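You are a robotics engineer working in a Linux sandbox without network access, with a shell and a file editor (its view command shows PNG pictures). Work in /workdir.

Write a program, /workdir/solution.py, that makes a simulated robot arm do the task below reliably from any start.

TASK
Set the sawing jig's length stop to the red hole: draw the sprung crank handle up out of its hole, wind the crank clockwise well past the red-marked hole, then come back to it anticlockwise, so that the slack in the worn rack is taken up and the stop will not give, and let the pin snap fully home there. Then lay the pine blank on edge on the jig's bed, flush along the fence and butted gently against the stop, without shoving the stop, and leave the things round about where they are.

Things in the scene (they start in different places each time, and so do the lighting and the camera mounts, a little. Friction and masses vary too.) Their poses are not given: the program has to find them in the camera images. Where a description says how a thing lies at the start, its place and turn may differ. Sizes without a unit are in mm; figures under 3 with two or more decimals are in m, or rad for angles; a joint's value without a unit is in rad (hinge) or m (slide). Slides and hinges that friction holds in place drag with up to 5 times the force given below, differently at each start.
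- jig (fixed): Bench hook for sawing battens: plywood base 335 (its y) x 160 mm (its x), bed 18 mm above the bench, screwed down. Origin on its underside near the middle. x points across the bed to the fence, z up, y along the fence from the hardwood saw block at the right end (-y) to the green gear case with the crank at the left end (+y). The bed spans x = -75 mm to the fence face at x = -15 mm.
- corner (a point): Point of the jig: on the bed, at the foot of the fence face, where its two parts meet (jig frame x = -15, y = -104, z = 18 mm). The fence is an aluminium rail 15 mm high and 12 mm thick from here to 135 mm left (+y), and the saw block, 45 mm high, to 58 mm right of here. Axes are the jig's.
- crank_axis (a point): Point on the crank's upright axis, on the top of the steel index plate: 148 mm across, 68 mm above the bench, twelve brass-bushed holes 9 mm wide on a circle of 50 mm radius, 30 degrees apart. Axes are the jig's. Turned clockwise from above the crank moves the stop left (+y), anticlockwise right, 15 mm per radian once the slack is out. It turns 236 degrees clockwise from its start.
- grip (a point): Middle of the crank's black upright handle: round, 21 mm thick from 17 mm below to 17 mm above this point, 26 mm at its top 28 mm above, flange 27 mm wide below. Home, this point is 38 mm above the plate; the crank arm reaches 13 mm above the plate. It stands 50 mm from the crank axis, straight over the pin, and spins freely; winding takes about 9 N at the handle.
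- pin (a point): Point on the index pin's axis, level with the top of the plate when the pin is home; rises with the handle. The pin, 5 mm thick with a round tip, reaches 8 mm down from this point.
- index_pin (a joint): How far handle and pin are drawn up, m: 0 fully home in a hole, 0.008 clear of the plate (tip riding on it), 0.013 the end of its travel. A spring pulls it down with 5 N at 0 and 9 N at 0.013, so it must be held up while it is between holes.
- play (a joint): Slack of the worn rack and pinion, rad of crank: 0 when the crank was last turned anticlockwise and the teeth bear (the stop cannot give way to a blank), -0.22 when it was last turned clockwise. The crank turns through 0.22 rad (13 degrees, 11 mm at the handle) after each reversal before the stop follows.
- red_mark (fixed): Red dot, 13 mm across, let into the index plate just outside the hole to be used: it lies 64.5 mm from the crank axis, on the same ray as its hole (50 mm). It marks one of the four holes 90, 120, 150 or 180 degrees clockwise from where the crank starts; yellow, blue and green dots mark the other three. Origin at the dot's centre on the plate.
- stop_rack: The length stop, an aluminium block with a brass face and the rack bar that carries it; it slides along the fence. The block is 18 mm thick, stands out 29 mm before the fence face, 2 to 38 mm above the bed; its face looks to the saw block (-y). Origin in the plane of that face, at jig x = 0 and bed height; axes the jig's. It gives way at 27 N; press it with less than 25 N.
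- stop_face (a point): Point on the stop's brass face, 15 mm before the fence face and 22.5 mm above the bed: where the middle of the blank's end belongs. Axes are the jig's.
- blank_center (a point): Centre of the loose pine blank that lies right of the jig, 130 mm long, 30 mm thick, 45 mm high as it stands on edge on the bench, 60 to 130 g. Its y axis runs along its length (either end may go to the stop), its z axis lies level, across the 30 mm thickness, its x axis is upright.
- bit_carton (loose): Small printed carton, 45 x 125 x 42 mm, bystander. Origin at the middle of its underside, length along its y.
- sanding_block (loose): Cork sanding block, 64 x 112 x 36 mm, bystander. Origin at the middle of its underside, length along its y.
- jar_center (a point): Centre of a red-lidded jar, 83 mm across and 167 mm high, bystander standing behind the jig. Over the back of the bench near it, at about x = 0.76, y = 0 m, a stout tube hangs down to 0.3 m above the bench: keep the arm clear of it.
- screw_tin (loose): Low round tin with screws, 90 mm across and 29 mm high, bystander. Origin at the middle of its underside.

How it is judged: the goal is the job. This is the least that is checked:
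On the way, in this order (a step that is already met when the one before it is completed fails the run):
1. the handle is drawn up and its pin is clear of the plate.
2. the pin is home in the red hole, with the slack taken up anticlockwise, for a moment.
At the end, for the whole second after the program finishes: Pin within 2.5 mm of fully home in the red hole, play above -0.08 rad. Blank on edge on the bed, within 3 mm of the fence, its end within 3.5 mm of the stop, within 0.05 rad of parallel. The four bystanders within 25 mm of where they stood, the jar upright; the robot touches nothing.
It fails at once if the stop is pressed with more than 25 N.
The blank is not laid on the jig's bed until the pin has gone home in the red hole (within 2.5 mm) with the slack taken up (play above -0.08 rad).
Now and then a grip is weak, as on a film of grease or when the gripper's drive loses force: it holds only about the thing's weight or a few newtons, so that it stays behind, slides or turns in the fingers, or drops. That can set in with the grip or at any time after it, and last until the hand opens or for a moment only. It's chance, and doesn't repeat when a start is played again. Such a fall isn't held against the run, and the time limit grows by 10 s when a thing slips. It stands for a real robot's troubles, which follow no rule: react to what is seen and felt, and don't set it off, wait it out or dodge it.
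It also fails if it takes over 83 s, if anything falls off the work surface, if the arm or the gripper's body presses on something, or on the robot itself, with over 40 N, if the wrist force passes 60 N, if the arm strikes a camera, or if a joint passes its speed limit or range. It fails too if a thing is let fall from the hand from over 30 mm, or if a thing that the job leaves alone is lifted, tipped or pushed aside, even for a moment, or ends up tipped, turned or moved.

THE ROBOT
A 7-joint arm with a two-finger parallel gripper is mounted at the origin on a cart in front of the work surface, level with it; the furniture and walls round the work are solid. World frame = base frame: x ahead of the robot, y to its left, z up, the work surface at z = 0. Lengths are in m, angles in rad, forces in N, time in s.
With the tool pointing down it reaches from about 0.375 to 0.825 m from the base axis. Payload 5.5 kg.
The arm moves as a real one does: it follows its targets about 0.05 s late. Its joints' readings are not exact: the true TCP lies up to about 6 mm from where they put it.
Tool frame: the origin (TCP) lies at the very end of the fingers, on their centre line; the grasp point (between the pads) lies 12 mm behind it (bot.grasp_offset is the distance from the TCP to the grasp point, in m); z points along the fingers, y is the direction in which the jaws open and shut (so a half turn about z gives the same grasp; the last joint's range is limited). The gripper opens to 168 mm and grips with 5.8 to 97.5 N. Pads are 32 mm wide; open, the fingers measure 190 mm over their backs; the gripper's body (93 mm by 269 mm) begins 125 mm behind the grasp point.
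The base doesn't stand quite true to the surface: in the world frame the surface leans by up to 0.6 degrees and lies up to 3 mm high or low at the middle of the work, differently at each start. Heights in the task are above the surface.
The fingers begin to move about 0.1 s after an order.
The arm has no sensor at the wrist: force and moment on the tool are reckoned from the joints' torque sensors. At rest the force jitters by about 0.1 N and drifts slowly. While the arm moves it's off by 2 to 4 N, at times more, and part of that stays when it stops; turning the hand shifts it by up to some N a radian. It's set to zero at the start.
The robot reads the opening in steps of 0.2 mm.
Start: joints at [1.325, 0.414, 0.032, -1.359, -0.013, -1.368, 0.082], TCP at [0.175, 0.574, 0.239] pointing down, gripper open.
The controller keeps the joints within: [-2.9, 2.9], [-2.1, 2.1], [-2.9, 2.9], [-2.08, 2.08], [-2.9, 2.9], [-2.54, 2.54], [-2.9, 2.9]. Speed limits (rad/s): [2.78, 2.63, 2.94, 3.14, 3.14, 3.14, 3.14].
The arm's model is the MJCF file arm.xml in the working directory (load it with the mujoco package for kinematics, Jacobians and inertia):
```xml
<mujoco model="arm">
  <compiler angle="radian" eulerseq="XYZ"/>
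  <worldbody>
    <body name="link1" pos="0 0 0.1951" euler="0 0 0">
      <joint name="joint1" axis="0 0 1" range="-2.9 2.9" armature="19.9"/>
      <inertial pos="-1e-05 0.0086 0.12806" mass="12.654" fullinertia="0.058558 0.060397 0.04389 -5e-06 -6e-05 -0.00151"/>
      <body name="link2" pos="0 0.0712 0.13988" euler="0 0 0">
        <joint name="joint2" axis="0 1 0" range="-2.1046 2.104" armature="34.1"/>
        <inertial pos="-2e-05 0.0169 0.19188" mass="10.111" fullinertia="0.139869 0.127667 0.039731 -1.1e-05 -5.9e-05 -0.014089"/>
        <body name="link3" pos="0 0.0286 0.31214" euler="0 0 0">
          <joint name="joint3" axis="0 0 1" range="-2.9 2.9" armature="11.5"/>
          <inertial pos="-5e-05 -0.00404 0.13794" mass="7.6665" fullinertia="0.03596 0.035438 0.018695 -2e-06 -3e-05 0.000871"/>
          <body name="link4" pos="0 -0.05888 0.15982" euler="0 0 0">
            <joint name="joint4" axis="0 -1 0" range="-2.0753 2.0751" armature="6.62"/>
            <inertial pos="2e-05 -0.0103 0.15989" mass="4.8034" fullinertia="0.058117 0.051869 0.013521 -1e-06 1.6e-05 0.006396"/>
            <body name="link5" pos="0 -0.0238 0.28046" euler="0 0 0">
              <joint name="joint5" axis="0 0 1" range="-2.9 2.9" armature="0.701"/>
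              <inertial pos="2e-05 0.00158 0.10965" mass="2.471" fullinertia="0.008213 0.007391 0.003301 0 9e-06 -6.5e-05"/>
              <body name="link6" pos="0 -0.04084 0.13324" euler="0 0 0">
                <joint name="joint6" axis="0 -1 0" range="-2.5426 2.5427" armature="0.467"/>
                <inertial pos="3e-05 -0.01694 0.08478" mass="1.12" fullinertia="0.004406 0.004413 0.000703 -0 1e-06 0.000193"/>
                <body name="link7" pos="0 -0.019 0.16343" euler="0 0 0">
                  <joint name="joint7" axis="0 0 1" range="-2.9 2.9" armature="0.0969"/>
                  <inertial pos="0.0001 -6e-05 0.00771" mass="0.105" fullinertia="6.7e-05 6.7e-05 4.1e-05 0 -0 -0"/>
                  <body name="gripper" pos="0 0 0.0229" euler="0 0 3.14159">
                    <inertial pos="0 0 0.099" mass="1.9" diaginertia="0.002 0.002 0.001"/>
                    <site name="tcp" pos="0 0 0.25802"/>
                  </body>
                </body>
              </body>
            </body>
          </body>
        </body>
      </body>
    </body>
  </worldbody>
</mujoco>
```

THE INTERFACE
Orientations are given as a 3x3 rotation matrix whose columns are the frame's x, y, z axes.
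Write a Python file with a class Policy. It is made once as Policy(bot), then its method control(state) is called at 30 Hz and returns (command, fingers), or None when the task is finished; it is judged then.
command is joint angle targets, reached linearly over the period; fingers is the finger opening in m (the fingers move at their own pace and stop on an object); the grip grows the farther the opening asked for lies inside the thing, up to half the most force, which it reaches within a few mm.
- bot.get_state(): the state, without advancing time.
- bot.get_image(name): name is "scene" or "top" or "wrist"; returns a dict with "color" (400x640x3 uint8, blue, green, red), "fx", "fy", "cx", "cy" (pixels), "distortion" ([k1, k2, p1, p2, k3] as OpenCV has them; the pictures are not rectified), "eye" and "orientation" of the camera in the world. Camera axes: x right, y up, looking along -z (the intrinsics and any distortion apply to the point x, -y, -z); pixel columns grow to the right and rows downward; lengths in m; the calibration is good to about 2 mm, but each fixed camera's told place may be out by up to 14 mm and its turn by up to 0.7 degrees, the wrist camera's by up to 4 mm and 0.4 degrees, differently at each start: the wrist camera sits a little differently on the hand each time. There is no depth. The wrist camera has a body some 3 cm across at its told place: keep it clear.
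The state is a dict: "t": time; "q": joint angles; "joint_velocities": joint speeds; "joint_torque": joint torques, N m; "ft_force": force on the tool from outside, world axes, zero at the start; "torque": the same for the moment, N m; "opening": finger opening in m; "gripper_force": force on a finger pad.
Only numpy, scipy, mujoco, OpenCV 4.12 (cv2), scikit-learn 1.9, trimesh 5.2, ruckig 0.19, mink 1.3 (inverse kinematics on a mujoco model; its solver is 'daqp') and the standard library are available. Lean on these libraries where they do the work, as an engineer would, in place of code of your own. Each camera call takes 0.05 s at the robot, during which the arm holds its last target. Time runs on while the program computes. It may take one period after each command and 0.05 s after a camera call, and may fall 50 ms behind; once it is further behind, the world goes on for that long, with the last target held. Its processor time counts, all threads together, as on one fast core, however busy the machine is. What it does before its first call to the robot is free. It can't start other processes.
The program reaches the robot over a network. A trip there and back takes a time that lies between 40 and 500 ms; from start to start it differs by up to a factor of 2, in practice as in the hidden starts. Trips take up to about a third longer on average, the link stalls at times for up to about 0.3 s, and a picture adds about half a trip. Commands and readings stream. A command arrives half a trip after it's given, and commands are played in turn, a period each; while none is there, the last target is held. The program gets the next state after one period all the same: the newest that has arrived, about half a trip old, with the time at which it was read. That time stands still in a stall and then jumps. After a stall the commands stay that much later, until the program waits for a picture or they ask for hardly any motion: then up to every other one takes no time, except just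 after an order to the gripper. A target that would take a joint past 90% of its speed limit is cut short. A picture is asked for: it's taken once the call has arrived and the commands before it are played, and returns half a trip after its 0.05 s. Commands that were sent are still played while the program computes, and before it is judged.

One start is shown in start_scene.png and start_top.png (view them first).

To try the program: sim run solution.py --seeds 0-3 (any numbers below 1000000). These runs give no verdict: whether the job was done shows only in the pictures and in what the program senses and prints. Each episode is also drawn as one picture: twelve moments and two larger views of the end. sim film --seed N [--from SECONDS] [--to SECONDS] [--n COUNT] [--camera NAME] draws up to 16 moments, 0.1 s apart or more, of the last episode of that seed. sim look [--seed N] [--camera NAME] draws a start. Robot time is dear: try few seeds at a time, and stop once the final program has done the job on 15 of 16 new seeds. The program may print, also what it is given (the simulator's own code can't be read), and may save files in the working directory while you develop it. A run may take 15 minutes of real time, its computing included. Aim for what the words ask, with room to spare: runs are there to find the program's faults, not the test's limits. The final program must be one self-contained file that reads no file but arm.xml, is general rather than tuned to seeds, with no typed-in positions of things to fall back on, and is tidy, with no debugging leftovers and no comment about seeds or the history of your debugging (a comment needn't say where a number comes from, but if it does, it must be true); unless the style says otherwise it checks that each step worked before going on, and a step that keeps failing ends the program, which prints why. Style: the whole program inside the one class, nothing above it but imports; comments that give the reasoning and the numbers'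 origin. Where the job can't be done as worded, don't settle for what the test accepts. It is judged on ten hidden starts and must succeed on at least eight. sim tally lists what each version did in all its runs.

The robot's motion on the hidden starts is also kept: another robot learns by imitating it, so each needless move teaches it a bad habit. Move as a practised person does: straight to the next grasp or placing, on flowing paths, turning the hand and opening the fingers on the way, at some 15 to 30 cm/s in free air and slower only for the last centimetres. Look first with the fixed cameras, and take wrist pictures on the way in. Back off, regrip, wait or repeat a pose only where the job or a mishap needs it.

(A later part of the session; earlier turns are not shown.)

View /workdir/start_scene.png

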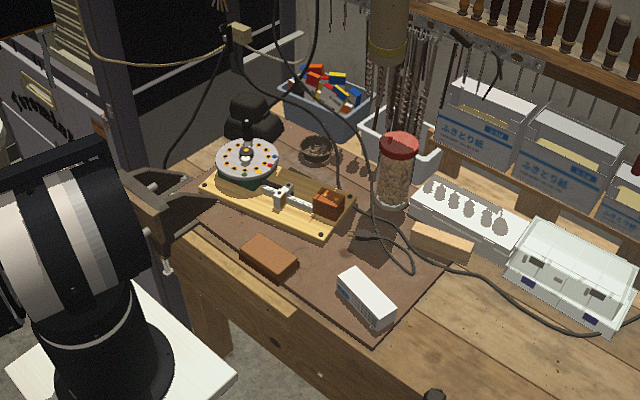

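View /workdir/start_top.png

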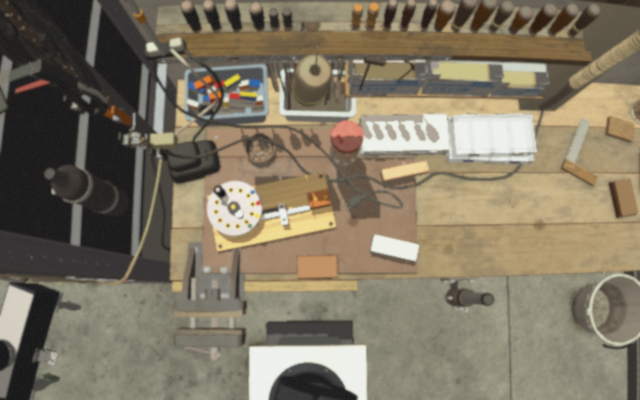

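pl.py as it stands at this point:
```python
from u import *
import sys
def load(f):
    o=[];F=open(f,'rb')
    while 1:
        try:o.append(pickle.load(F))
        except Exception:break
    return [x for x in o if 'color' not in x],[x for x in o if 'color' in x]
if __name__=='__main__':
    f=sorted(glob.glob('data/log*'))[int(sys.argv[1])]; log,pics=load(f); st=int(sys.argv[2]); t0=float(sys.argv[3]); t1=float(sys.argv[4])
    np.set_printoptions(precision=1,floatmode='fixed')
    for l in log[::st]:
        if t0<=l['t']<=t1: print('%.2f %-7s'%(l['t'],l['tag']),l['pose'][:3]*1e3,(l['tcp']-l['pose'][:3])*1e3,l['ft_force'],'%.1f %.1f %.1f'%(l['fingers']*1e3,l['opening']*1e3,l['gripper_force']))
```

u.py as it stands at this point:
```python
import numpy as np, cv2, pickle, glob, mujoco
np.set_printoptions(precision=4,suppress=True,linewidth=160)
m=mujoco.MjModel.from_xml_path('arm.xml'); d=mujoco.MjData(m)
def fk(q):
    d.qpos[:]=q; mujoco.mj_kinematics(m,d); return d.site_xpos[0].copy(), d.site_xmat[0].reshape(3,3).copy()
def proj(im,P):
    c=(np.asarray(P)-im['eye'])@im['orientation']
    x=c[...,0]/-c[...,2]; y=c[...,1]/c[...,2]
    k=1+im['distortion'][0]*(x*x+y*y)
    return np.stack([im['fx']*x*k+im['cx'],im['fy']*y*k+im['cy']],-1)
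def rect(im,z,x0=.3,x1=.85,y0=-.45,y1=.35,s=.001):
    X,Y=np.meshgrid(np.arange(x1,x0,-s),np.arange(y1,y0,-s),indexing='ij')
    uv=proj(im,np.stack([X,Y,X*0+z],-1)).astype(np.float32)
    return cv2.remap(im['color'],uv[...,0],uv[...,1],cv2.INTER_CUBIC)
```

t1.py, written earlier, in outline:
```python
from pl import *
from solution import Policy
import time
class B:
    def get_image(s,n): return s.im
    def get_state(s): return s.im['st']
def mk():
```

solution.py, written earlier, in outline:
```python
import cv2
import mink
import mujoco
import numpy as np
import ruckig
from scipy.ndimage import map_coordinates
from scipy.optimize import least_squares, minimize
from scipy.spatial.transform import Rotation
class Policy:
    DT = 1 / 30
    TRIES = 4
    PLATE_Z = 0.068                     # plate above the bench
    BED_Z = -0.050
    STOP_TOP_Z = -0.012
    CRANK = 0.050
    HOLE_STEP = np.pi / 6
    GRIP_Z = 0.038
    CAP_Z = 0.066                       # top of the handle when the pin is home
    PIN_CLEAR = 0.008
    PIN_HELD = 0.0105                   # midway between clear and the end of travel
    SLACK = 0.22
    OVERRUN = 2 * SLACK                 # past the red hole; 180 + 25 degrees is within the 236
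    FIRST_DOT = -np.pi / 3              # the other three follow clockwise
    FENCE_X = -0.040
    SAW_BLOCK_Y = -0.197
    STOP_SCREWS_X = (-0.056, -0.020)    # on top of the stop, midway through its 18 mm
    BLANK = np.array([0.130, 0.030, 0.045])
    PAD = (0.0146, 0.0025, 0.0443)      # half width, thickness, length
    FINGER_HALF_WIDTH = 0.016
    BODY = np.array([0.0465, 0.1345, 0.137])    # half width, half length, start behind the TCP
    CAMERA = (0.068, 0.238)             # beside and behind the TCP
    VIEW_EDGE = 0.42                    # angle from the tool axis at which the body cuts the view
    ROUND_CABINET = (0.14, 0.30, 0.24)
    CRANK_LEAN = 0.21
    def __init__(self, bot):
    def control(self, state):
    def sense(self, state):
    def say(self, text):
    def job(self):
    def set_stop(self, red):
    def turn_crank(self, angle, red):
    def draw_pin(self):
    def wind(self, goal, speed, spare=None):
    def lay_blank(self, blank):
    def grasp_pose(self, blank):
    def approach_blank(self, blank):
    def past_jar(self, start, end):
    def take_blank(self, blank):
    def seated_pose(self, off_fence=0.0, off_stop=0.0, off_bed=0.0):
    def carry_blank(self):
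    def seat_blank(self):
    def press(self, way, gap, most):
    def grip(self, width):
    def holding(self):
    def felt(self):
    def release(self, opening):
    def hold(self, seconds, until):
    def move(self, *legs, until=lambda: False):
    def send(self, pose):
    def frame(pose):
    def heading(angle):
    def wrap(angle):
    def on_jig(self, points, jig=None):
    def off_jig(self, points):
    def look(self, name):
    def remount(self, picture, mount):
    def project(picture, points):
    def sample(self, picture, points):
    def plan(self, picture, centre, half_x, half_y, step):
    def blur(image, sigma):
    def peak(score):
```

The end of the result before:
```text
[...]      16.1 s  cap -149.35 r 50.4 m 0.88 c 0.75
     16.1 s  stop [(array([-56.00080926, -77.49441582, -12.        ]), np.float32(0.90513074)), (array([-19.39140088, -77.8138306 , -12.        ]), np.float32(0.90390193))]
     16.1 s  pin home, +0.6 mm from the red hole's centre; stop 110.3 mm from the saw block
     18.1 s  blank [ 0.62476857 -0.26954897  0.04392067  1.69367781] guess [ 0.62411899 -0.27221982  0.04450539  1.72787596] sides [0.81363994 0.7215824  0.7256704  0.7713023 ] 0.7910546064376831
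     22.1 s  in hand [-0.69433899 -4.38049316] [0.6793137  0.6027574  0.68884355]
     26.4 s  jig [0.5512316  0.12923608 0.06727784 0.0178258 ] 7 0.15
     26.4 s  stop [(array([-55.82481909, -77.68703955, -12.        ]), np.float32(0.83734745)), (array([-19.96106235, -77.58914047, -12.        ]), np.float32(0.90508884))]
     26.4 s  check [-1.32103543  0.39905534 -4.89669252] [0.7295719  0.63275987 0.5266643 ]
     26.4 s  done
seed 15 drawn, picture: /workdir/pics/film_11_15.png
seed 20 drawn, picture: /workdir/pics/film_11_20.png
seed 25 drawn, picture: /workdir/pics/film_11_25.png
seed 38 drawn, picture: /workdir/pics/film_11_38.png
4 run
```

```bash
cd /workdir; cat > c.py <<'E'
from pl import *
from solution import Policy
from scipy.optimize import least_squares
fs=sorted(glob.glob('data/log*'))[-4:]
o=[]
for f in fs:
    log,pics=load(f); print(f,log[-1]['t'],log[-1]['tcp'],log[-1]['pose'],log[-1]['ft_force'])
    if log[-1]['t']<8:
        p,R=fk(log[-1]['q'])
        for z in(-.137,-.2,-.23,-.258): print([p+R@[x,.1345,z] for x in(-.0465,.0465)])
    if log[-1]['t']>27: 
        for p in pics[2:]:
            I=p['color'].copy()
            for z in(.3,.35):
                for a in np.arange(0,6.3,.2):
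                    u=proj(p,[.76+.045*np.cos(a),.045*np.sin(a),z]); 
                    if abs(u).max()<2000: cv2.circle(I,tuple(u.astype(int)),2,(0,0,255),-1)
            o.append(I)
        t=pics[0]; I=t['color'].copy()
        for a in np.arange(0,6.3,.3): cv2.circle(I,tuple(proj(t,[.76+.045*np.cos(a),.045*np.sin(a),.3]).astype(int)),1,(0,0,255),-1)
        o.append(I)
o=o[:1]+o[2:]; o+=[o[0]]*(len(o)%2)
cv2.imwrite('pics/m.png',np.vstack([np.hstack(o[i:i+2]) for i in range(0,len(o),2)]))
E
python c.py
```

View /workdir/pics/m.png

View /workdir/pics/film_11_25.png

```text
data/log_1799216055161482763.pkl 6.5333 [0.6206 0.1366 0.1047] [0.6233 0.1282 0.1029 1.2751 0.21  ] [-6.5069 -0.9233 -8.4404]
[array([0.7275, 0.0264, 0.2289]), array([0.7541, 0.1134, 0.2484])]
[array([0.7236, 0.0138, 0.2905]), array([0.7502, 0.1007, 0.31  ])]
[array([0.7218, 0.0078, 0.3199]), array([0.7483, 0.0947, 0.3394])]
[array([0.7201, 0.0022, 0.3472]), array([0.7466, 0.0891, 0.3667])]
data/log_1799216055162919179.pkl 23.5667 [0.4944 0.0256 0.1176] [0.4946 0.0258 0.1175 1.3478 0.4   ] [-0.6379 -0.4109  2.568 ]
data/log_1799216055165980126.pkl 21.4083 [ 0.5086 -0.0178  0.1106] [ 0.5078 -0.0181  0.1099  1.6431 -0.    ] [2.1464 1.287  2.1688]
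data/log_1799216055506326700.pkl 25.8917 [ 0.5005 -0.0181  0.1093] [ 0.5005 -0.0183  0.1089  1.5881 -0.    ] [-0.8514  0.3854  1.7937]
Traceback (most recent call last):
  File "/workdir/c.py", line 22, in <module>
    o=o[:1]+o[2:]; o+=[o[0]]*(len(o)%2)
                       ~^^^
IndexError: list index out of range
```

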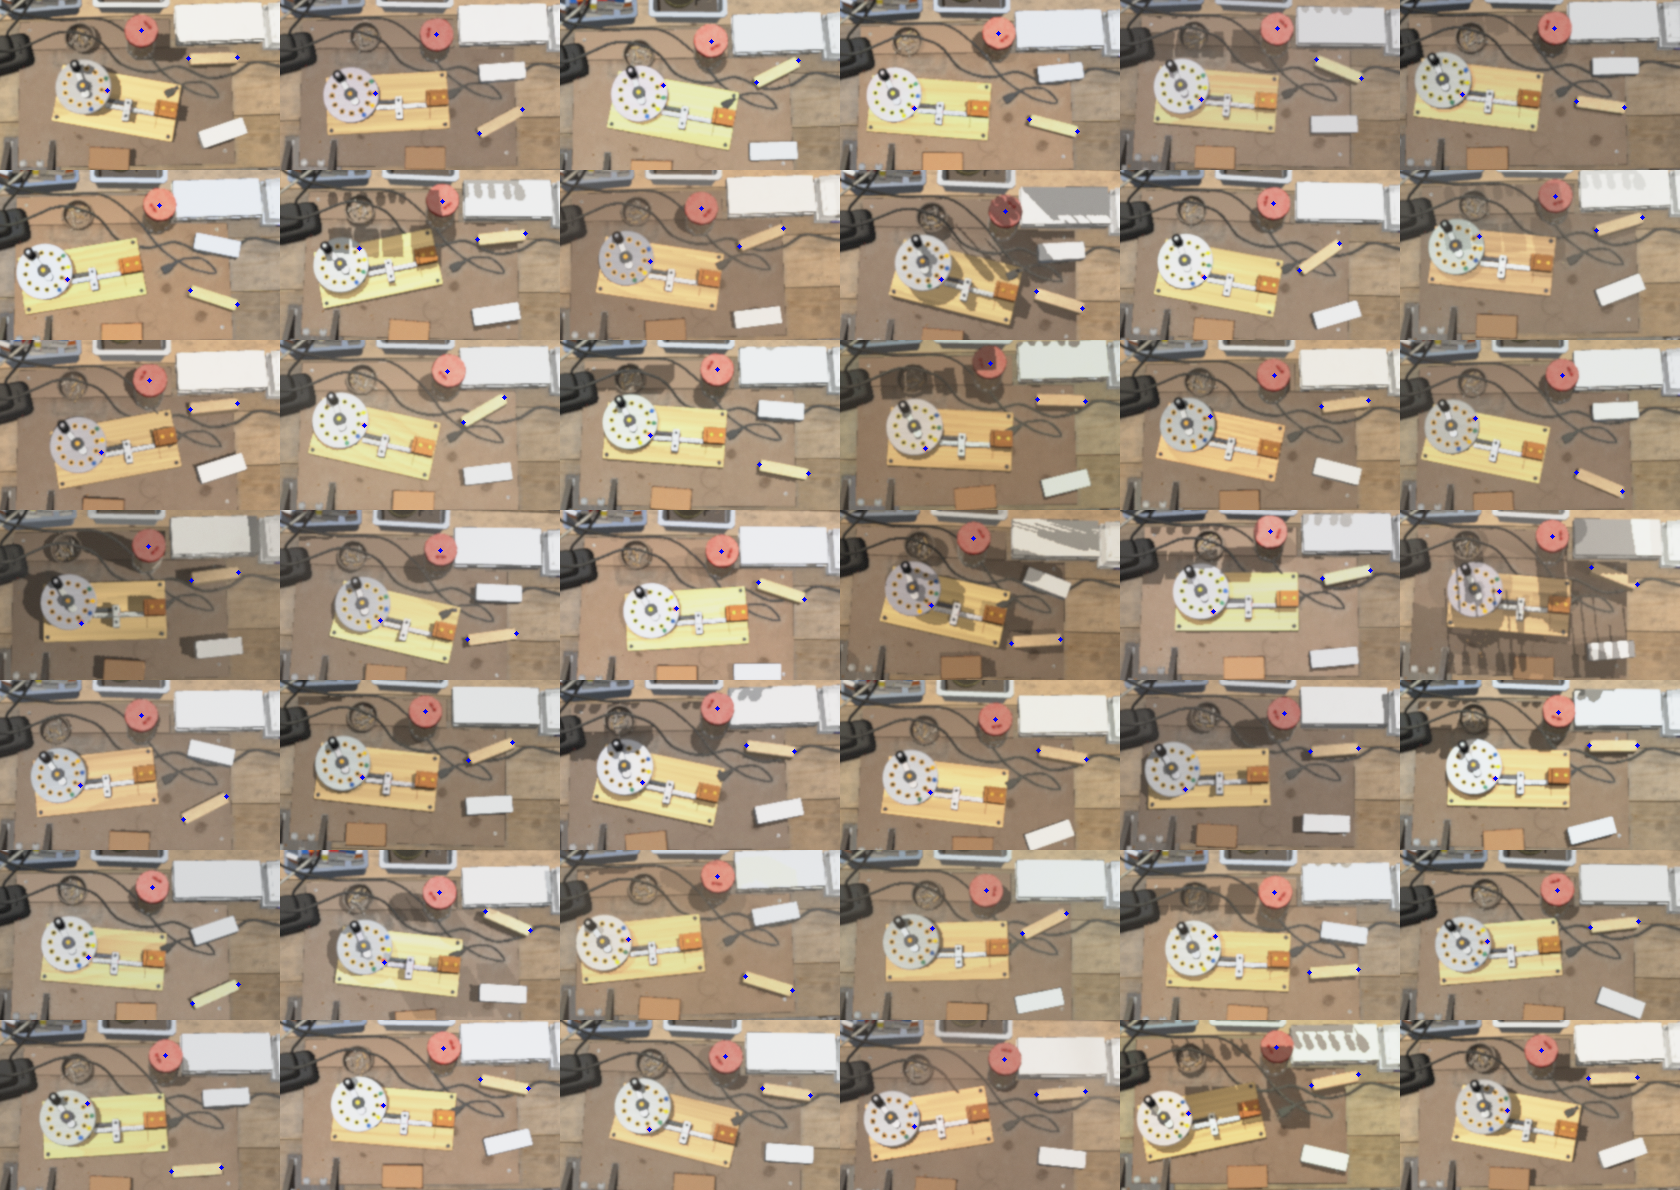

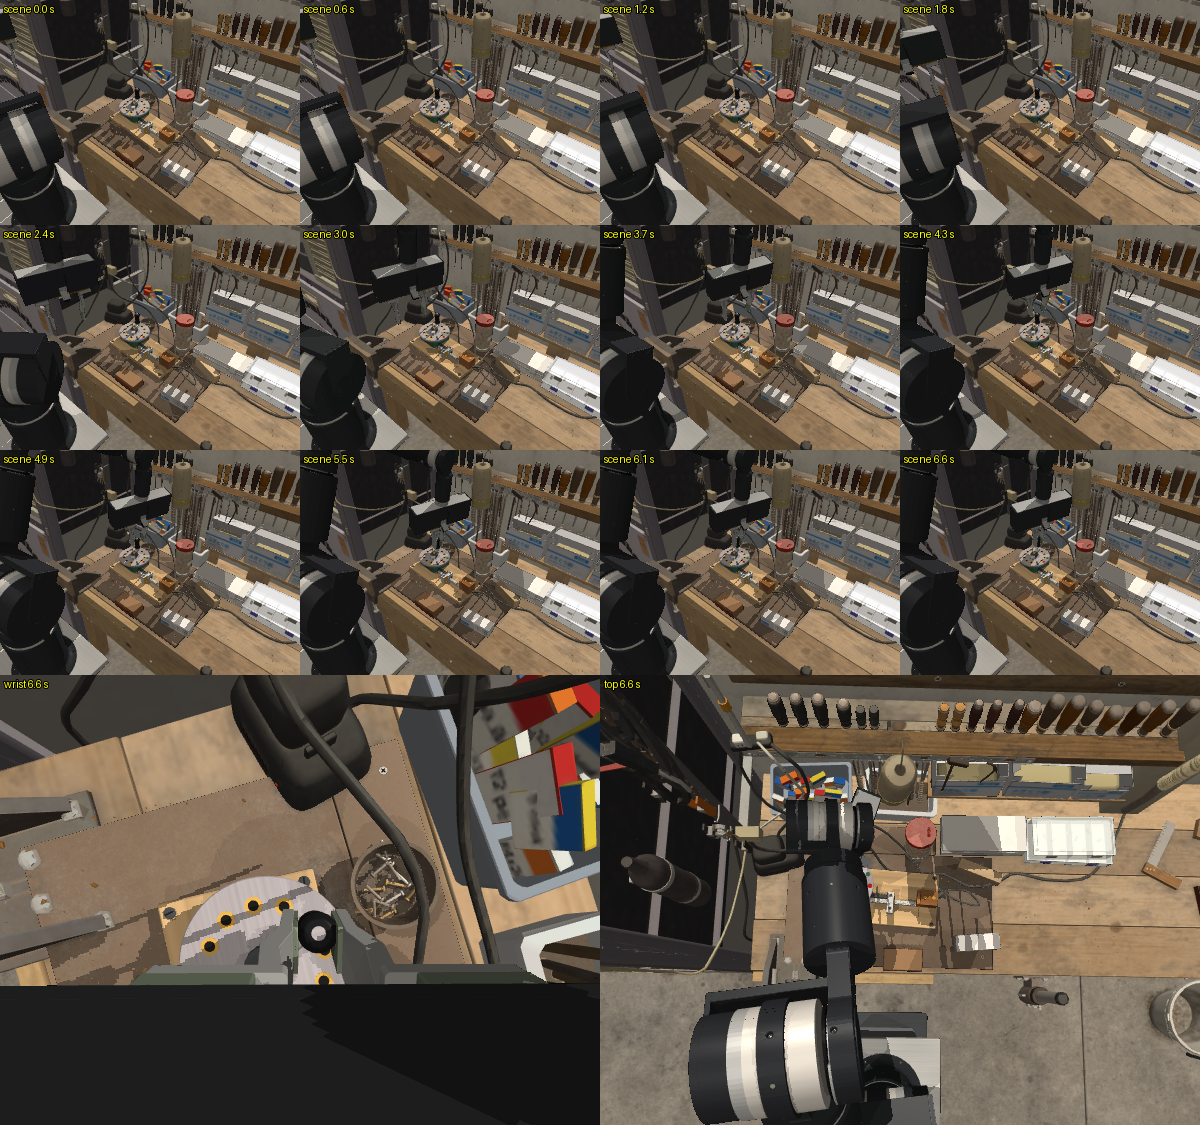

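```bash
cd /workdir; cat > c.py <<'E'
from u import *
from solution import Policy
def cyl(x,y,r,z0,z1): return np.array([[x+r*np.cos(a),y+r*np.sin(a),z] for a in np.arange(0,6.28,.25) for z in np.arange(z0,z1+1e-3,.015)])
OB=dict(tube=cyl(.762,0,.043,.3,.66),block=cyl(.65,.335,.04,.26,.33),gun=cyl(.49,.385,.04,.4,.72),
 cab=np.array([[x,.41,z] for x in np.arange(.325,.4,.02) for z in np.arange(0,.9,.02)]+[[x,.42,z] for x in np.arange(.4,.9,.02) for z in np.arange(0,.9,.02)]))
def clear(pose,ob=OB):
    R=Policy.frame(pose); w=pose[:3]-.444*R[:,2]; rad=np.r_[w[:2],0]/np.linalg.norm(w[:2]); left=np.cross(-R[:,2],rad); left/=np.linalg.norm(left)
    out={}
    for k,P in ob.items():
        L=(P-pose[:3])@R
        d=np.linalg.norm(np.maximum(np.c_[abs(L[:,:2])-[.0465,.1345],abs(L[:,2]+.19)-.053],0),axis=1).min()
        d=min(d,np.linalg.norm(L-[.068,-.013,-.238],axis=1).min()-.02)
        d=min(d,np.linalg.norm(np.maximum(np.c_[abs(L[:,:2])-[.016,.05],abs(L[:,2]+.07)-.07],0),axis=1).min())
        for s in(-.01,.04,.09): d=min(d,np.linalg.norm(P-w-s*left,axis=1).min()-.065)
        out[k]=d
    return out
if __name__=='__main__':
  for x in(.51,.55,.595):
    for y in(.08,.11,.14,.17,.2,.22):
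        lean=max(0,(y+.035-.16)/.444); yaw=np.pi/2+np.arctan2(.2-y,.78-x)
        ps=[np.r_[x+.05*np.cos(a),y+.05*np.sin(a),z,yaw,lean] for a in np.radians(np.arange(45,-190,-15)) for z in(.095,.165)]
        c=[clear(p) for p in ps]; print(x,y,round(np.degrees(yaw)),round(lean,2),{k:round(min(a[k] for a in c)*1e3) for k in OB})
  print(clear(np.array([.5,.22,.19,1.275,0])))
E
python c.py; for i in -3 -2 -1; do python pl.py $i 2 17.5 99 | grep -E "seat|press|relea"; echo; done
```

```text
0.51 0.08 114 0 {'tube': 51, 'block': 83, 'gun': 80, 'cab': 152}
0.51 0.11 108 0 {'tube': 62, 'block': 63, 'gun': 51, 'cab': 123}
0.51 0.14 103 0.03 {'tube': 66, 'block': 52, 'gun': 37, 'cab': 108}
0.51 0.17 96 0.1 {'tube': 66, 'block': 45, 'gun': 38, 'cab': 108}
0.51 0.2 90 0.17 {'tube': 71, 'block': 37, 'gun': 38, 'cab': 109}
0.51 0.22 86 0.21 {'tube': 76, 'block': 31, 'gun': 37, 'cab': 109}
0.55 0.08 118 0 {'tube': 31, 'block': 81, 'gun': 93, 'cab': 151}
0.55 0.11 111 0 {'tube': 43, 'block': 67, 'gun': 64, 'cab': 122}
0.55 0.14 105 0.03 {'tube': 46, 'block': 56, 'gun': 52, 'cab': 107}
0.55 0.17 97 0.1 {'tube': 44, 'block': 48, 'gun': 53, 'cab': 108}
0.55 0.2 90 0.17 {'tube': 45, 'block': 37, 'gun': 51, 'cab': 109}
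0.55 0.22 85 0.21 {'tube': 49, 'block': 29, 'gun': 48, 'cab': 109}
0.595 0.08 123 0 {'tube': 19, 'block': 87, 'gun': 115, 'cab': 151}
0.595 0.11 116 0 {'tube': 33, 'block': 76, 'gun': 86, 'cab': 122}
0.595 0.14 108 0.03 {'tube': 37, 'block': 59, 'gun': 71, 'cab': 107}
0.595 0.17 99 0.1 {'tube': 31, 'block': 40, 'gun': 72, 'cab': 107}
0.595 0.2 90 0.17 {'tube': 26, 'block': 25, 'gun': 72, 'cab': 108}
0.595 0.22 84 0.21 {'tube': 25, 'block': 17, 'gun': 70, 'cab': 108}
{'tube': np.float64(0.1577081298021494), 'block': np.float64(0.06773258170612773), 'gun': np.float64(-0.017593350459126106), 'cab': np.float64(0.052834378727369305)}
20.12 seat_/move [487.4  20.4 107.6] [0.9 0.3 1.5] [-2.5  1.0  1.4] 22.0 29.7 48.6
20.45 seat_/move [487.4  20.4 106.9] [0.7 0.3 1.3] [ 0.5 -0.2  1.2] 22.0 29.7 48.6
20.52 seat_/move [487.4  20.4 104.5] [0.7 0.3 3.5] [ 0.6 -0.7  1.6] 22.0 29.7 48.6
20.58 seat_/move [487.4  20.5  99.4] [0.8 0.2 8.5] [ 0.3 -1.1  1.6] 22.0 29.7 48.6
20.64 seat_/move [487.4  20.5  92.3] [ 0.6  0.2 15.5] [ 0.1 -1.3  1.9] 22.0 29.7 48.6
20.71 seat_/move [487.4  20.5  84.4] [ 0.7  0.2 22.5] [-0.4 -1.5  3.6] 22.0 29.7 48.6
20.78 seat_/move [487.4  20.5  76.4] [ 1.3  0.1 27.3] [ 0.3 -2.0  2.3] 22.0 29.7 48.6
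20.84 seat_/move [487.4  20.6  68.4] [ 1.4  0.1 30.1] [-1.4  0.1  2.5] 22.0 29.7 48.6
20.92 seat_/move [487.5  20.6  61.2] [ 0.7  0.3 28.1] [-3.6 -1.0  2.9] 22.0 29.7 48.6
20.98 seat_/move [487.5  20.6  56.0] [-0.3  0.5 24.2] [-2.3 -0.0 -0.0] 22.0 29.7 48.6
21.02 seat_/move [488.0  20.7  53.2] [-1.1  0.3 22.5] [-1.8 -0.1  0.8] 22.0 29.7 48.6
21.12 seat_/move [489.1  21.0  52.1] [-2.7 -0.1 11.2] [-0.4 -0.8  1.4] 22.0 29.7 48.6
21.15 seat_/move [490.4  21.4  51.7] [-4.0 -0.4  8.0] [-1.3 -1.3  0.4] 22.0 29.7 48.6
21.25 seat_/move [491.6  21.7  51.3] [-5.6 -0.7  0.9] [-0.5 -0.6  1.5] 22.0 29.7 48.6
21.31 seat_/move [492.8  22.0  50.9] [-6.5 -1.1 -0.4] [ 0.7 -0.7  2.9] 22.0 29.7 48.6
21.38 seat_/move [493.7  22.2  50.6] [-7.2 -1.3 -0.7] [-1.3 -0.7  2.8] 22.0 29.7 48.6
21.44 seat_/move [493.8  22.2  50.6] [-5.9 -1.7 -0.3] [-0.1 -0.9  2.6] 22.0 29.7 48.6
21.51 press/move [493.8  22.4  50.6] [-3.4 -2.2  0.3] [-1.2  0.5  1.4] 29.2 29.7 48.6
21.54 press/move [493.9  22.9  50.6] [-2.2 -2.7  0.4] [-0.7 -1.3  2.3] 29.2 29.7 48.6
21.64 press/move [494.1  23.5  50.6] [-0.3 -2.5  0.2] [-1.2 -0.2  1.8] 29.2 29.7 48.6
21.72 press/move [494.2  24.0  50.6] [-0.5 -2.4 -0.1] [-1.1 -0.4  1.6] 29.2 29.7 48.6
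21.78 press/move [494.3  24.5  50.6] [-0.6 -2.4 -0.1] [-1.6  0.2  1.4] 29.2 29.9 35.7
21.84 press/move [494.4  25.0  50.6] [-0.6 -2.2 -0.1] [-1.4  0.9  1.2] 29.2 29.9 30.2
21.88 press/move [494.5  25.5  50.6] [-0.6 -2.4 -0.1] [-1.7  1.0  1.2] 29.2 29.9 30.1
21.98 press/move [494.6  25.8  50.6] [-0.3 -1.9 -0.2] [ -6.4 -11.5   2.2] 29.2 29.9 30.0
22.02 press/move [494.6  25.8  50.2] [-0.1 -1.9  0.2] [ -9.8 -16.0   3.3] 29.2 29.9 29.8
22.10 press/move [494.6  25.8  49.6] [-0.0 -1.8  0.7] [-12.8 -22.0   5.6] 29.2 29.9 29.8
22.17 press/move [494.6  25.8  49.1] [-0.0 -1.8  1.2] [-13.6 -23.5   6.6] 29.2 29.9 29.8
22.23 press/move [494.6  25.8  48.6] [-0.0 -1.8  1.7] [-14.1 -22.9   6.8] 29.2 29.9 29.7
22.29 press/move [494.6  25.8  48.0] [-0.0 -1.8  2.2] [-15.3 -21.5   7.0] 29.2 29.9 29.6
22.38 press/move [494.6  25.8  47.5] [ 0.0 -1.9  2.4] [-15.2 -19.2   7.7] 29.2 29.9 29.5
22.44 relea/hold [494.6  25.8  47.5] [ 0.0 -1.9  2.0] [-13.9 -15.5   7.3] 50.0 29.9 29.6
22.49 relea/hold [494.6  25.8  47.5] [ 0.0 -1.9  1.6] [-13.7 -11.9   7.4] 50.0 29.9 29.6
22.57 relea/hold [494.6  25.8  47.5] [-0.0 -2.0  1.0] [-13.4 -11.1   6.8] 50.0 29.9 29.5
22.65 relea/hold [494.6  25.8  47.5] [-0.0 -2.0  0.5] [-14.4 -12.6   7.0] 50.0 29.9 29.6
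22.68 relea/hold [494.6  25.8  47.5] [ 0.2 -1.9  0.5] [-7.0 -3.8  0.8] 50.0 30.1 0.4

17.68 seat_/move [502.5 -25.2  99.9] [-0.5 -0.0 -0.4] [-0.2  0.8 -1.7] 22.0 29.9 48.6
18.37 seat_/move [502.5 -25.2  99.3] [-0.5 -0.1  0.2] [-0.6  0.1  0.1] 22.0 29.9 48.6
18.44 seat_/move [502.5 -25.2  96.9] [-0.5 -0.2  2.7] [-0.4 -0.3 -0.1] 22.0 29.9 48.6
18.48 seat_/move [502.5 -25.1  91.8] [-0.5 -0.3  7.7] [-0.6  0.0 -0.2] 22.0 29.9 48.6
18.56 seat_/move [502.5 -25.1  84.7] [-0.4 -0.5 14.9] [-0.4 -0.1 -0.1] 22.0 29.9 48.6
18.63 seat_/move [502.5 -25.0  76.8] [ 0.4 -0.6 22.1] [-2.0  1.1  2.2] 22.0 29.9 48.6
18.71 seat_/move [502.5 -24.9  68.8] [ 2.9 -0.7 25.4] [0.3 0.2 1.1] 22.0 29.9 48.6
18.77 seat_/move [502.5 -24.8  60.8] [ 2.6 -0.8 26.3] [1.3 1.5 2.2] 22.0 29.9 48.6
18.82 seat_/move [502.5 -24.7  53.6] [ 1.0 -0.9 25.0] [-0.2  0.6  0.3] 22.0 29.9 48.6
18.89 seat_/move [502.5 -24.6  48.3] [-0.5 -1.0 20.5] [-0.9  1.0  0.6] 22.0 29.9 48.6
18.97 seat_/move [502.9 -24.3  45.6] [-1.5 -1.3 13.3] [ 0.3  1.0 -0.1] 22.0 29.9 48.6
19.04 seat_/move [504.0 -23.7  44.5] [-2.8 -1.7  6.2] [ 1.2 -0.3 -0.4] 22.0 29.9 48.6
19.10 seat_/move [505.1 -23.0  44.0] [-4.2 -2.1  2.0] [ 0.5 -0.3 -1.4] 22.0 29.9 48.6
19.15 seat_/move [506.1 -22.3  43.7] [-5.2 -2.5  0.1] [-0.8  0.6 -2.5] 22.0 29.9 48.6
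19.23 seat_/move [507.2 -21.7  43.3] [-5.9 -2.5 -0.7] [ 0.7  0.9 -0.5] 22.0 29.9 48.6
19.30 seat_/move [508.0 -21.2  43.0] [-5.9 -1.9 -0.5] [-0.3  1.3 -1.6] 22.0 29.9 48.6
19.38 seat_/move [508.1 -21.2  43.0] [-3.4 -1.0  0.1] [ 0.2 -0.5 -2.3] 22.0 29.9 48.6
19.42 press/move [508.0 -21.0  43.0] [-1.9 -0.7  0.4] [ 1.7 -0.1 -1.1] 29.2 29.9 48.6
19.48 press/move [508.0 -20.5  43.0] [-1.9 -0.9 -0.3] [-9.0 -2.0  0.3] 29.2 29.9 48.6
19.55 press/move [508.0 -19.9  43.0] [-1.9 -1.2 -0.8] [-7.5 -0.6  0.6] 29.2 29.9 48.6
19.62 press/move [507.9 -19.4  43.0] [-1.9 -1.7 -0.9] [-7.4 -3.0 -0.7] 29.2 29.9 48.6
19.70 press/move [507.9 -18.9  43.0] [-1.9 -1.9 -0.9] [-9.6 -3.7 -1.0] 29.2 29.9 30.8
19.77 press/move [507.8 -18.3  43.0] [-1.8 -1.9 -0.9] [-11.4  -4.4  -0.5] 29.2 29.9 30.5
19.82 press/move [507.8 -18.1  42.9] [-1.9 -1.7 -0.9] [-12.7  -5.8  -0.4] 29.2 29.9 30.5
19.89 press/move [507.8 -18.1  42.5] [-1.9 -1.2 -0.4] [-14.7  -5.9  -0.2] 29.2 29.9 30.4
19.95 press/move [507.8 -18.1  42.0] [-1.9 -1.2  0.1] [-16.2 -10.4  -2.8] 29.2 29.9 30.4
20.04 press/move [507.8 -18.1  41.5] [-1.9 -1.1  0.7] [-16.4 -13.1  -5.2] 29.2 29.9 30.5
20.07 press/move [507.8 -18.1  40.9] [-1.9 -1.1  1.2] [-16.6 -12.8  -4.8] 29.2 29.9 30.5
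20.17 press/move [507.8 -18.1  40.4] [-1.9 -1.1  1.6] [-15.5 -11.6   5.8] 29.2 29.9 30.7
20.23 press/move [507.8 -18.1  39.9] [-1.9 -1.1  2.0] [-11.3 -11.5   5.4] 29.2 29.9 30.8
20.30 relea/hold [507.8 -18.1  39.9] [-1.9 -1.1  1.6] [ -9.9 -10.8   4.4] 50.0 29.9 30.8
20.38 relea/hold [507.8 -18.1  39.9] [-1.9 -1.1  1.2] [-11.1 -12.5   5.6] 50.0 29.9 30.8
20.43 relea/hold [507.8 -18.1  39.9] [-1.9 -1.1  0.8] [-11.1 -13.4   6.0] 50.0 29.9 30.8
20.49 relea/hold [507.8 -18.1  39.9] [-1.9 -1.2  0.6] [-11.1 -11.8   5.5] 50.0 29.9 30.8

22.13 seat_/move [494.9 -28.4  99.4] [0.6 0.9 1.5] [-1.5 -0.9  0.3] 22.0 29.9 37.1
22.25 seat_/move [494.9 -28.4  98.0] [0.9 0.7 2.9] [-2.0 -0.3  0.1] 22.0 29.9 37.1
22.31 seat_/move [494.9 -28.3  94.2] [0.9 0.5 6.6] [-2.2  0.3 -0.5] 22.0 29.9 37.1
22.33 seat_/move [494.9 -28.3  88.0] [ 0.9  0.4 12.8] [-2.2  0.2 -0.2] 22.0 29.9 37.1
22.45 seat_/move [494.8 -28.2  80.3] [ 0.6 -0.1 19.5] [-2.0 -0.5  0.2] 22.0 29.9 37.1
22.50 seat_/move [494.8 -28.1  72.3] [ 0.9 -0.2 26.3] [-1.8  0.1  0.8] 22.0 29.9 37.1
22.53 seat_/move [494.8 -28.0  64.3] [ 1.1 -0.2 32.8] [-1.3  0.8  1.8] 22.0 29.9 37.1
22.65 seat_/move [494.8 -27.9  56.6] [ 0.1 -0.2 32.5] [-1.4  1.2  1.7] 22.0 29.9 37.1
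22.71 seat_/move [494.8 -27.8  50.2] [ 0.8 -0.1 33.0] [0.6 0.4 1.3] 22.0 29.9 37.1
22.76 seat_/move [495.0 -27.7  46.3] [ 0.5 -0.1 30.7] [-0.8 -1.3  1.1] 22.0 29.9 37.1
22.86 seat_/move [495.8 -27.2  44.5] [-1.8 -0.4 19.1] [-1.2  0.4 -1.4] 22.0 29.9 37.1
22.91 seat_/move [496.9 -26.6  43.8] [-3.3 -1.0 13.4] [-1.0  1.8  0.6] 22.0 29.9 37.1
22.96 seat_/move [498.1 -26.0  43.4] [-4.6 -1.8  8.2] [-0.3  0.2  0.2] 22.0 29.9 37.1
23.05 seat_/move [499.2 -25.4  43.0] [-6.2 -2.7  1.4] [-1.3  0.3 -2.8] 22.0 29.9 37.1
23.11 seat_/move [500.2 -24.8  42.7] [-6.9 -3.4 -0.1] [-0.5  0.4 -1.5] 22.0 29.9 37.1
23.18 seat_/move [500.6 -24.6  42.6] [-7.2 -3.6 -0.8] [-1.6 -0.3 -1.1] 22.0 29.9 37.1
23.26 press/move [500.6 -24.6  42.5] [-5.4 -2.8 -0.4] [ 0.1 -0.3 -0.1] 29.2 29.9 37.1
23.32 press/move [500.6 -24.2  42.5] [-3.1 -2.4  0.2] [-1.5  0.3 -0.4] 29.2 29.9 37.1
23.38 press/move [500.6 -23.6  42.5] [-1.6 -2.1  0.2] [-18.6  -3.5   2.0] 29.2 29.9 37.1
23.44 press/move [500.6 -23.1  42.5] [-1.7 -2.0 -0.6] [-8.1 -0.7 -0.3] 29.2 29.9 37.1
23.51 press/move [500.6 -22.6  42.5] [-1.7 -2.3 -0.9] [-8.1 -2.0 -0.5] 29.2 29.9 37.1
23.57 press/move [500.5 -22.0  42.5] [-1.7 -2.7 -0.8] [-8.6 -2.3 -0.5] 29.2 29.9 30.9
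23.58 press/move [500.5 -21.5  42.5] [-1.7 -3.2 -0.8] [-8.5 -2.5 -0.5] 29.2 29.9 30.3
23.58 press/move [500.5 -21.0  42.5] [-1.6 -3.7 -0.8] [-8.5 -2.5 -0.5] 29.2 29.9 30.3
23.58 press/move [500.5 -20.4  42.5] [-1.6 -4.2 -0.8] [-8.5 -2.5 -0.5] 29.2 29.9 30.3
23.84 press/move [500.5 -19.9  42.5] [-1.7 -3.3 -0.9] [-11.3  -2.0  -1.6] 29.2 29.9 29.7
23.92 press/move [500.5 -19.4  42.5] [-1.6 -3.8 -0.9] [-11.4  -2.0  -1.7] 29.2 29.9 29.7
23.97 press/move [500.5 -18.8  42.5] [-1.6 -4.2 -0.9] [-11.8  -2.5  -1.9] 29.2 29.9 29.7
24.02 press/move [500.5 -18.3  42.5] [-1.6 -4.4 -0.9] [-12.7  -2.3  -1.3] 29.2 29.9 29.7
24.10 press/move [500.5 -18.3  42.4] [-1.6 -4.1 -0.7] [-15.2  -8.7  -3.9] 29.2 29.9 29.6
24.14 press/move [500.5 -18.3  41.8] [-1.6 -4.0 -0.1] [-16.8 -12.3  -3.5] 29.2 29.9 29.6
24.26 press/move [500.5 -18.3  41.3] [-1.6 -4.0  0.5] [-16.5 -18.9  -4.3] 29.2 29.9 29.7
24.32 press/move [500.5 -18.3  40.8] [-1.6 -3.9  1.1] [-16.7 -22.2  -4.2] 29.2 29.9 29.7
24.39 press/move [500.5 -18.3  40.2] [-1.6 -3.9  1.6] [-16.7 -24.7  -5.1] 29.2 29.9 29.7
24.43 press/move [500.5 -18.3  39.7] [-1.6 -3.9  2.2] [-16.9 -25.9  -5.5] 29.2 29.9 29.6
24.47 press/move [500.5 -18.3  39.2] [-1.6 -3.9  2.7] [-16.9 -26.8  -5.7] 29.2 29.9 29.6
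24.58 relea/hold [500.5 -18.3  38.9] [-1.6 -3.9  3.0] [-17.5 -25.8   1.9] 50.0 29.9 29.7
24.65 relea/hold [500.5 -18.3  38.9] [-1.6 -3.9  2.9] [-14.6 -25.8   5.7] 50.0 29.9 29.8
24.72 relea/hold [500.5 -18.3  38.9] [-1.7 -3.9  2.6] [ -9.5 -24.8   4.7] 50.0 29.9 29.9
24.76 relea/hold [500.5 -18.3  38.9] [-1.7 -3.9  2.4] [-11.4 -25.2   5.1] 50.0 29.9 29.7
24.82 relea/hold [500.5 -18.3  38.9] [-1.6 -3.9  2.0] [-13.3 -24.6   6.2] 50.0 29.9 29.7
24.92 relea/hold [500.5 -18.3  38.9] [-1.7 -3.9  1.4] [-15.3 -25.5   6.4] 50.0 29.9 29.7
24.98 relea/hold [500.5 -18.3  38.9] [-1.6 -3.9  1.1] [-15.5 -25.8   6.3] 50.0 29.9 29.7
25.05 relea/hold [500.5 -18.3  38.9] [-0.6 -3.4  1.0] [-3.5 -0.6 -0.8] 50.0 32.4 0.4
```

```bash
cd /workdir; cat > e.py <<'E'
from t1 import *
def strips(fs,which):
  o=[]
  for f in fs:
    log,pics=load(f)
    if len(pics)<6: continue
    for w in which:
        im=pics[w]; P,look=mk(); P.say=lambda t:0; P.__dict__.update(im['keep']); p=look(im); P.see_jig(p,.005)
        if not hasattr(P,'stop_y'): continue
        z=-.005
        if w==-2: z=P.tcp[2]+P.depth-P.jig[2]
        Y,X=np.meshgrid(P.stop_y+np.arange(.03,-.135,-.00025),np.arange(-.085,-.01,.00025),indexing='ij')
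        uv=P.project(p,P.on_jig(np.stack([X,Y,X*0+z],-1))).astype(np.float32); I=cv2.remap(im['color'],uv,None,cv2.INTER_CUBIC)
        if w==-1:
          for x in(60,180): 
            for y in range(120,660,60): cv2.line(I,(x,y),(x,y+8),(0,0,255),1)
          for x in (40,115,190): cv2.line(I,(x,120),(x+10,120),(0,0,255),1)
        o.append(I)
  return o
if __name__=='__main__':
  n=int(sys.argv[1]); o=strips(sorted(glob.glob('data/log*'))[-n:],eval(sys.argv[2]) if len(sys.argv)>2 else [-1])
  while len(o)>6 and len(o)%6: o.append(o[0]*0)
  cv2.imwrite('pics/m.png',np.vstack([np.hstack(o[i:i+6]) for i in range(0,len(o),6)]))
E
python e.py 4 [-2,-1]
```

View /workdir/pics/m.png

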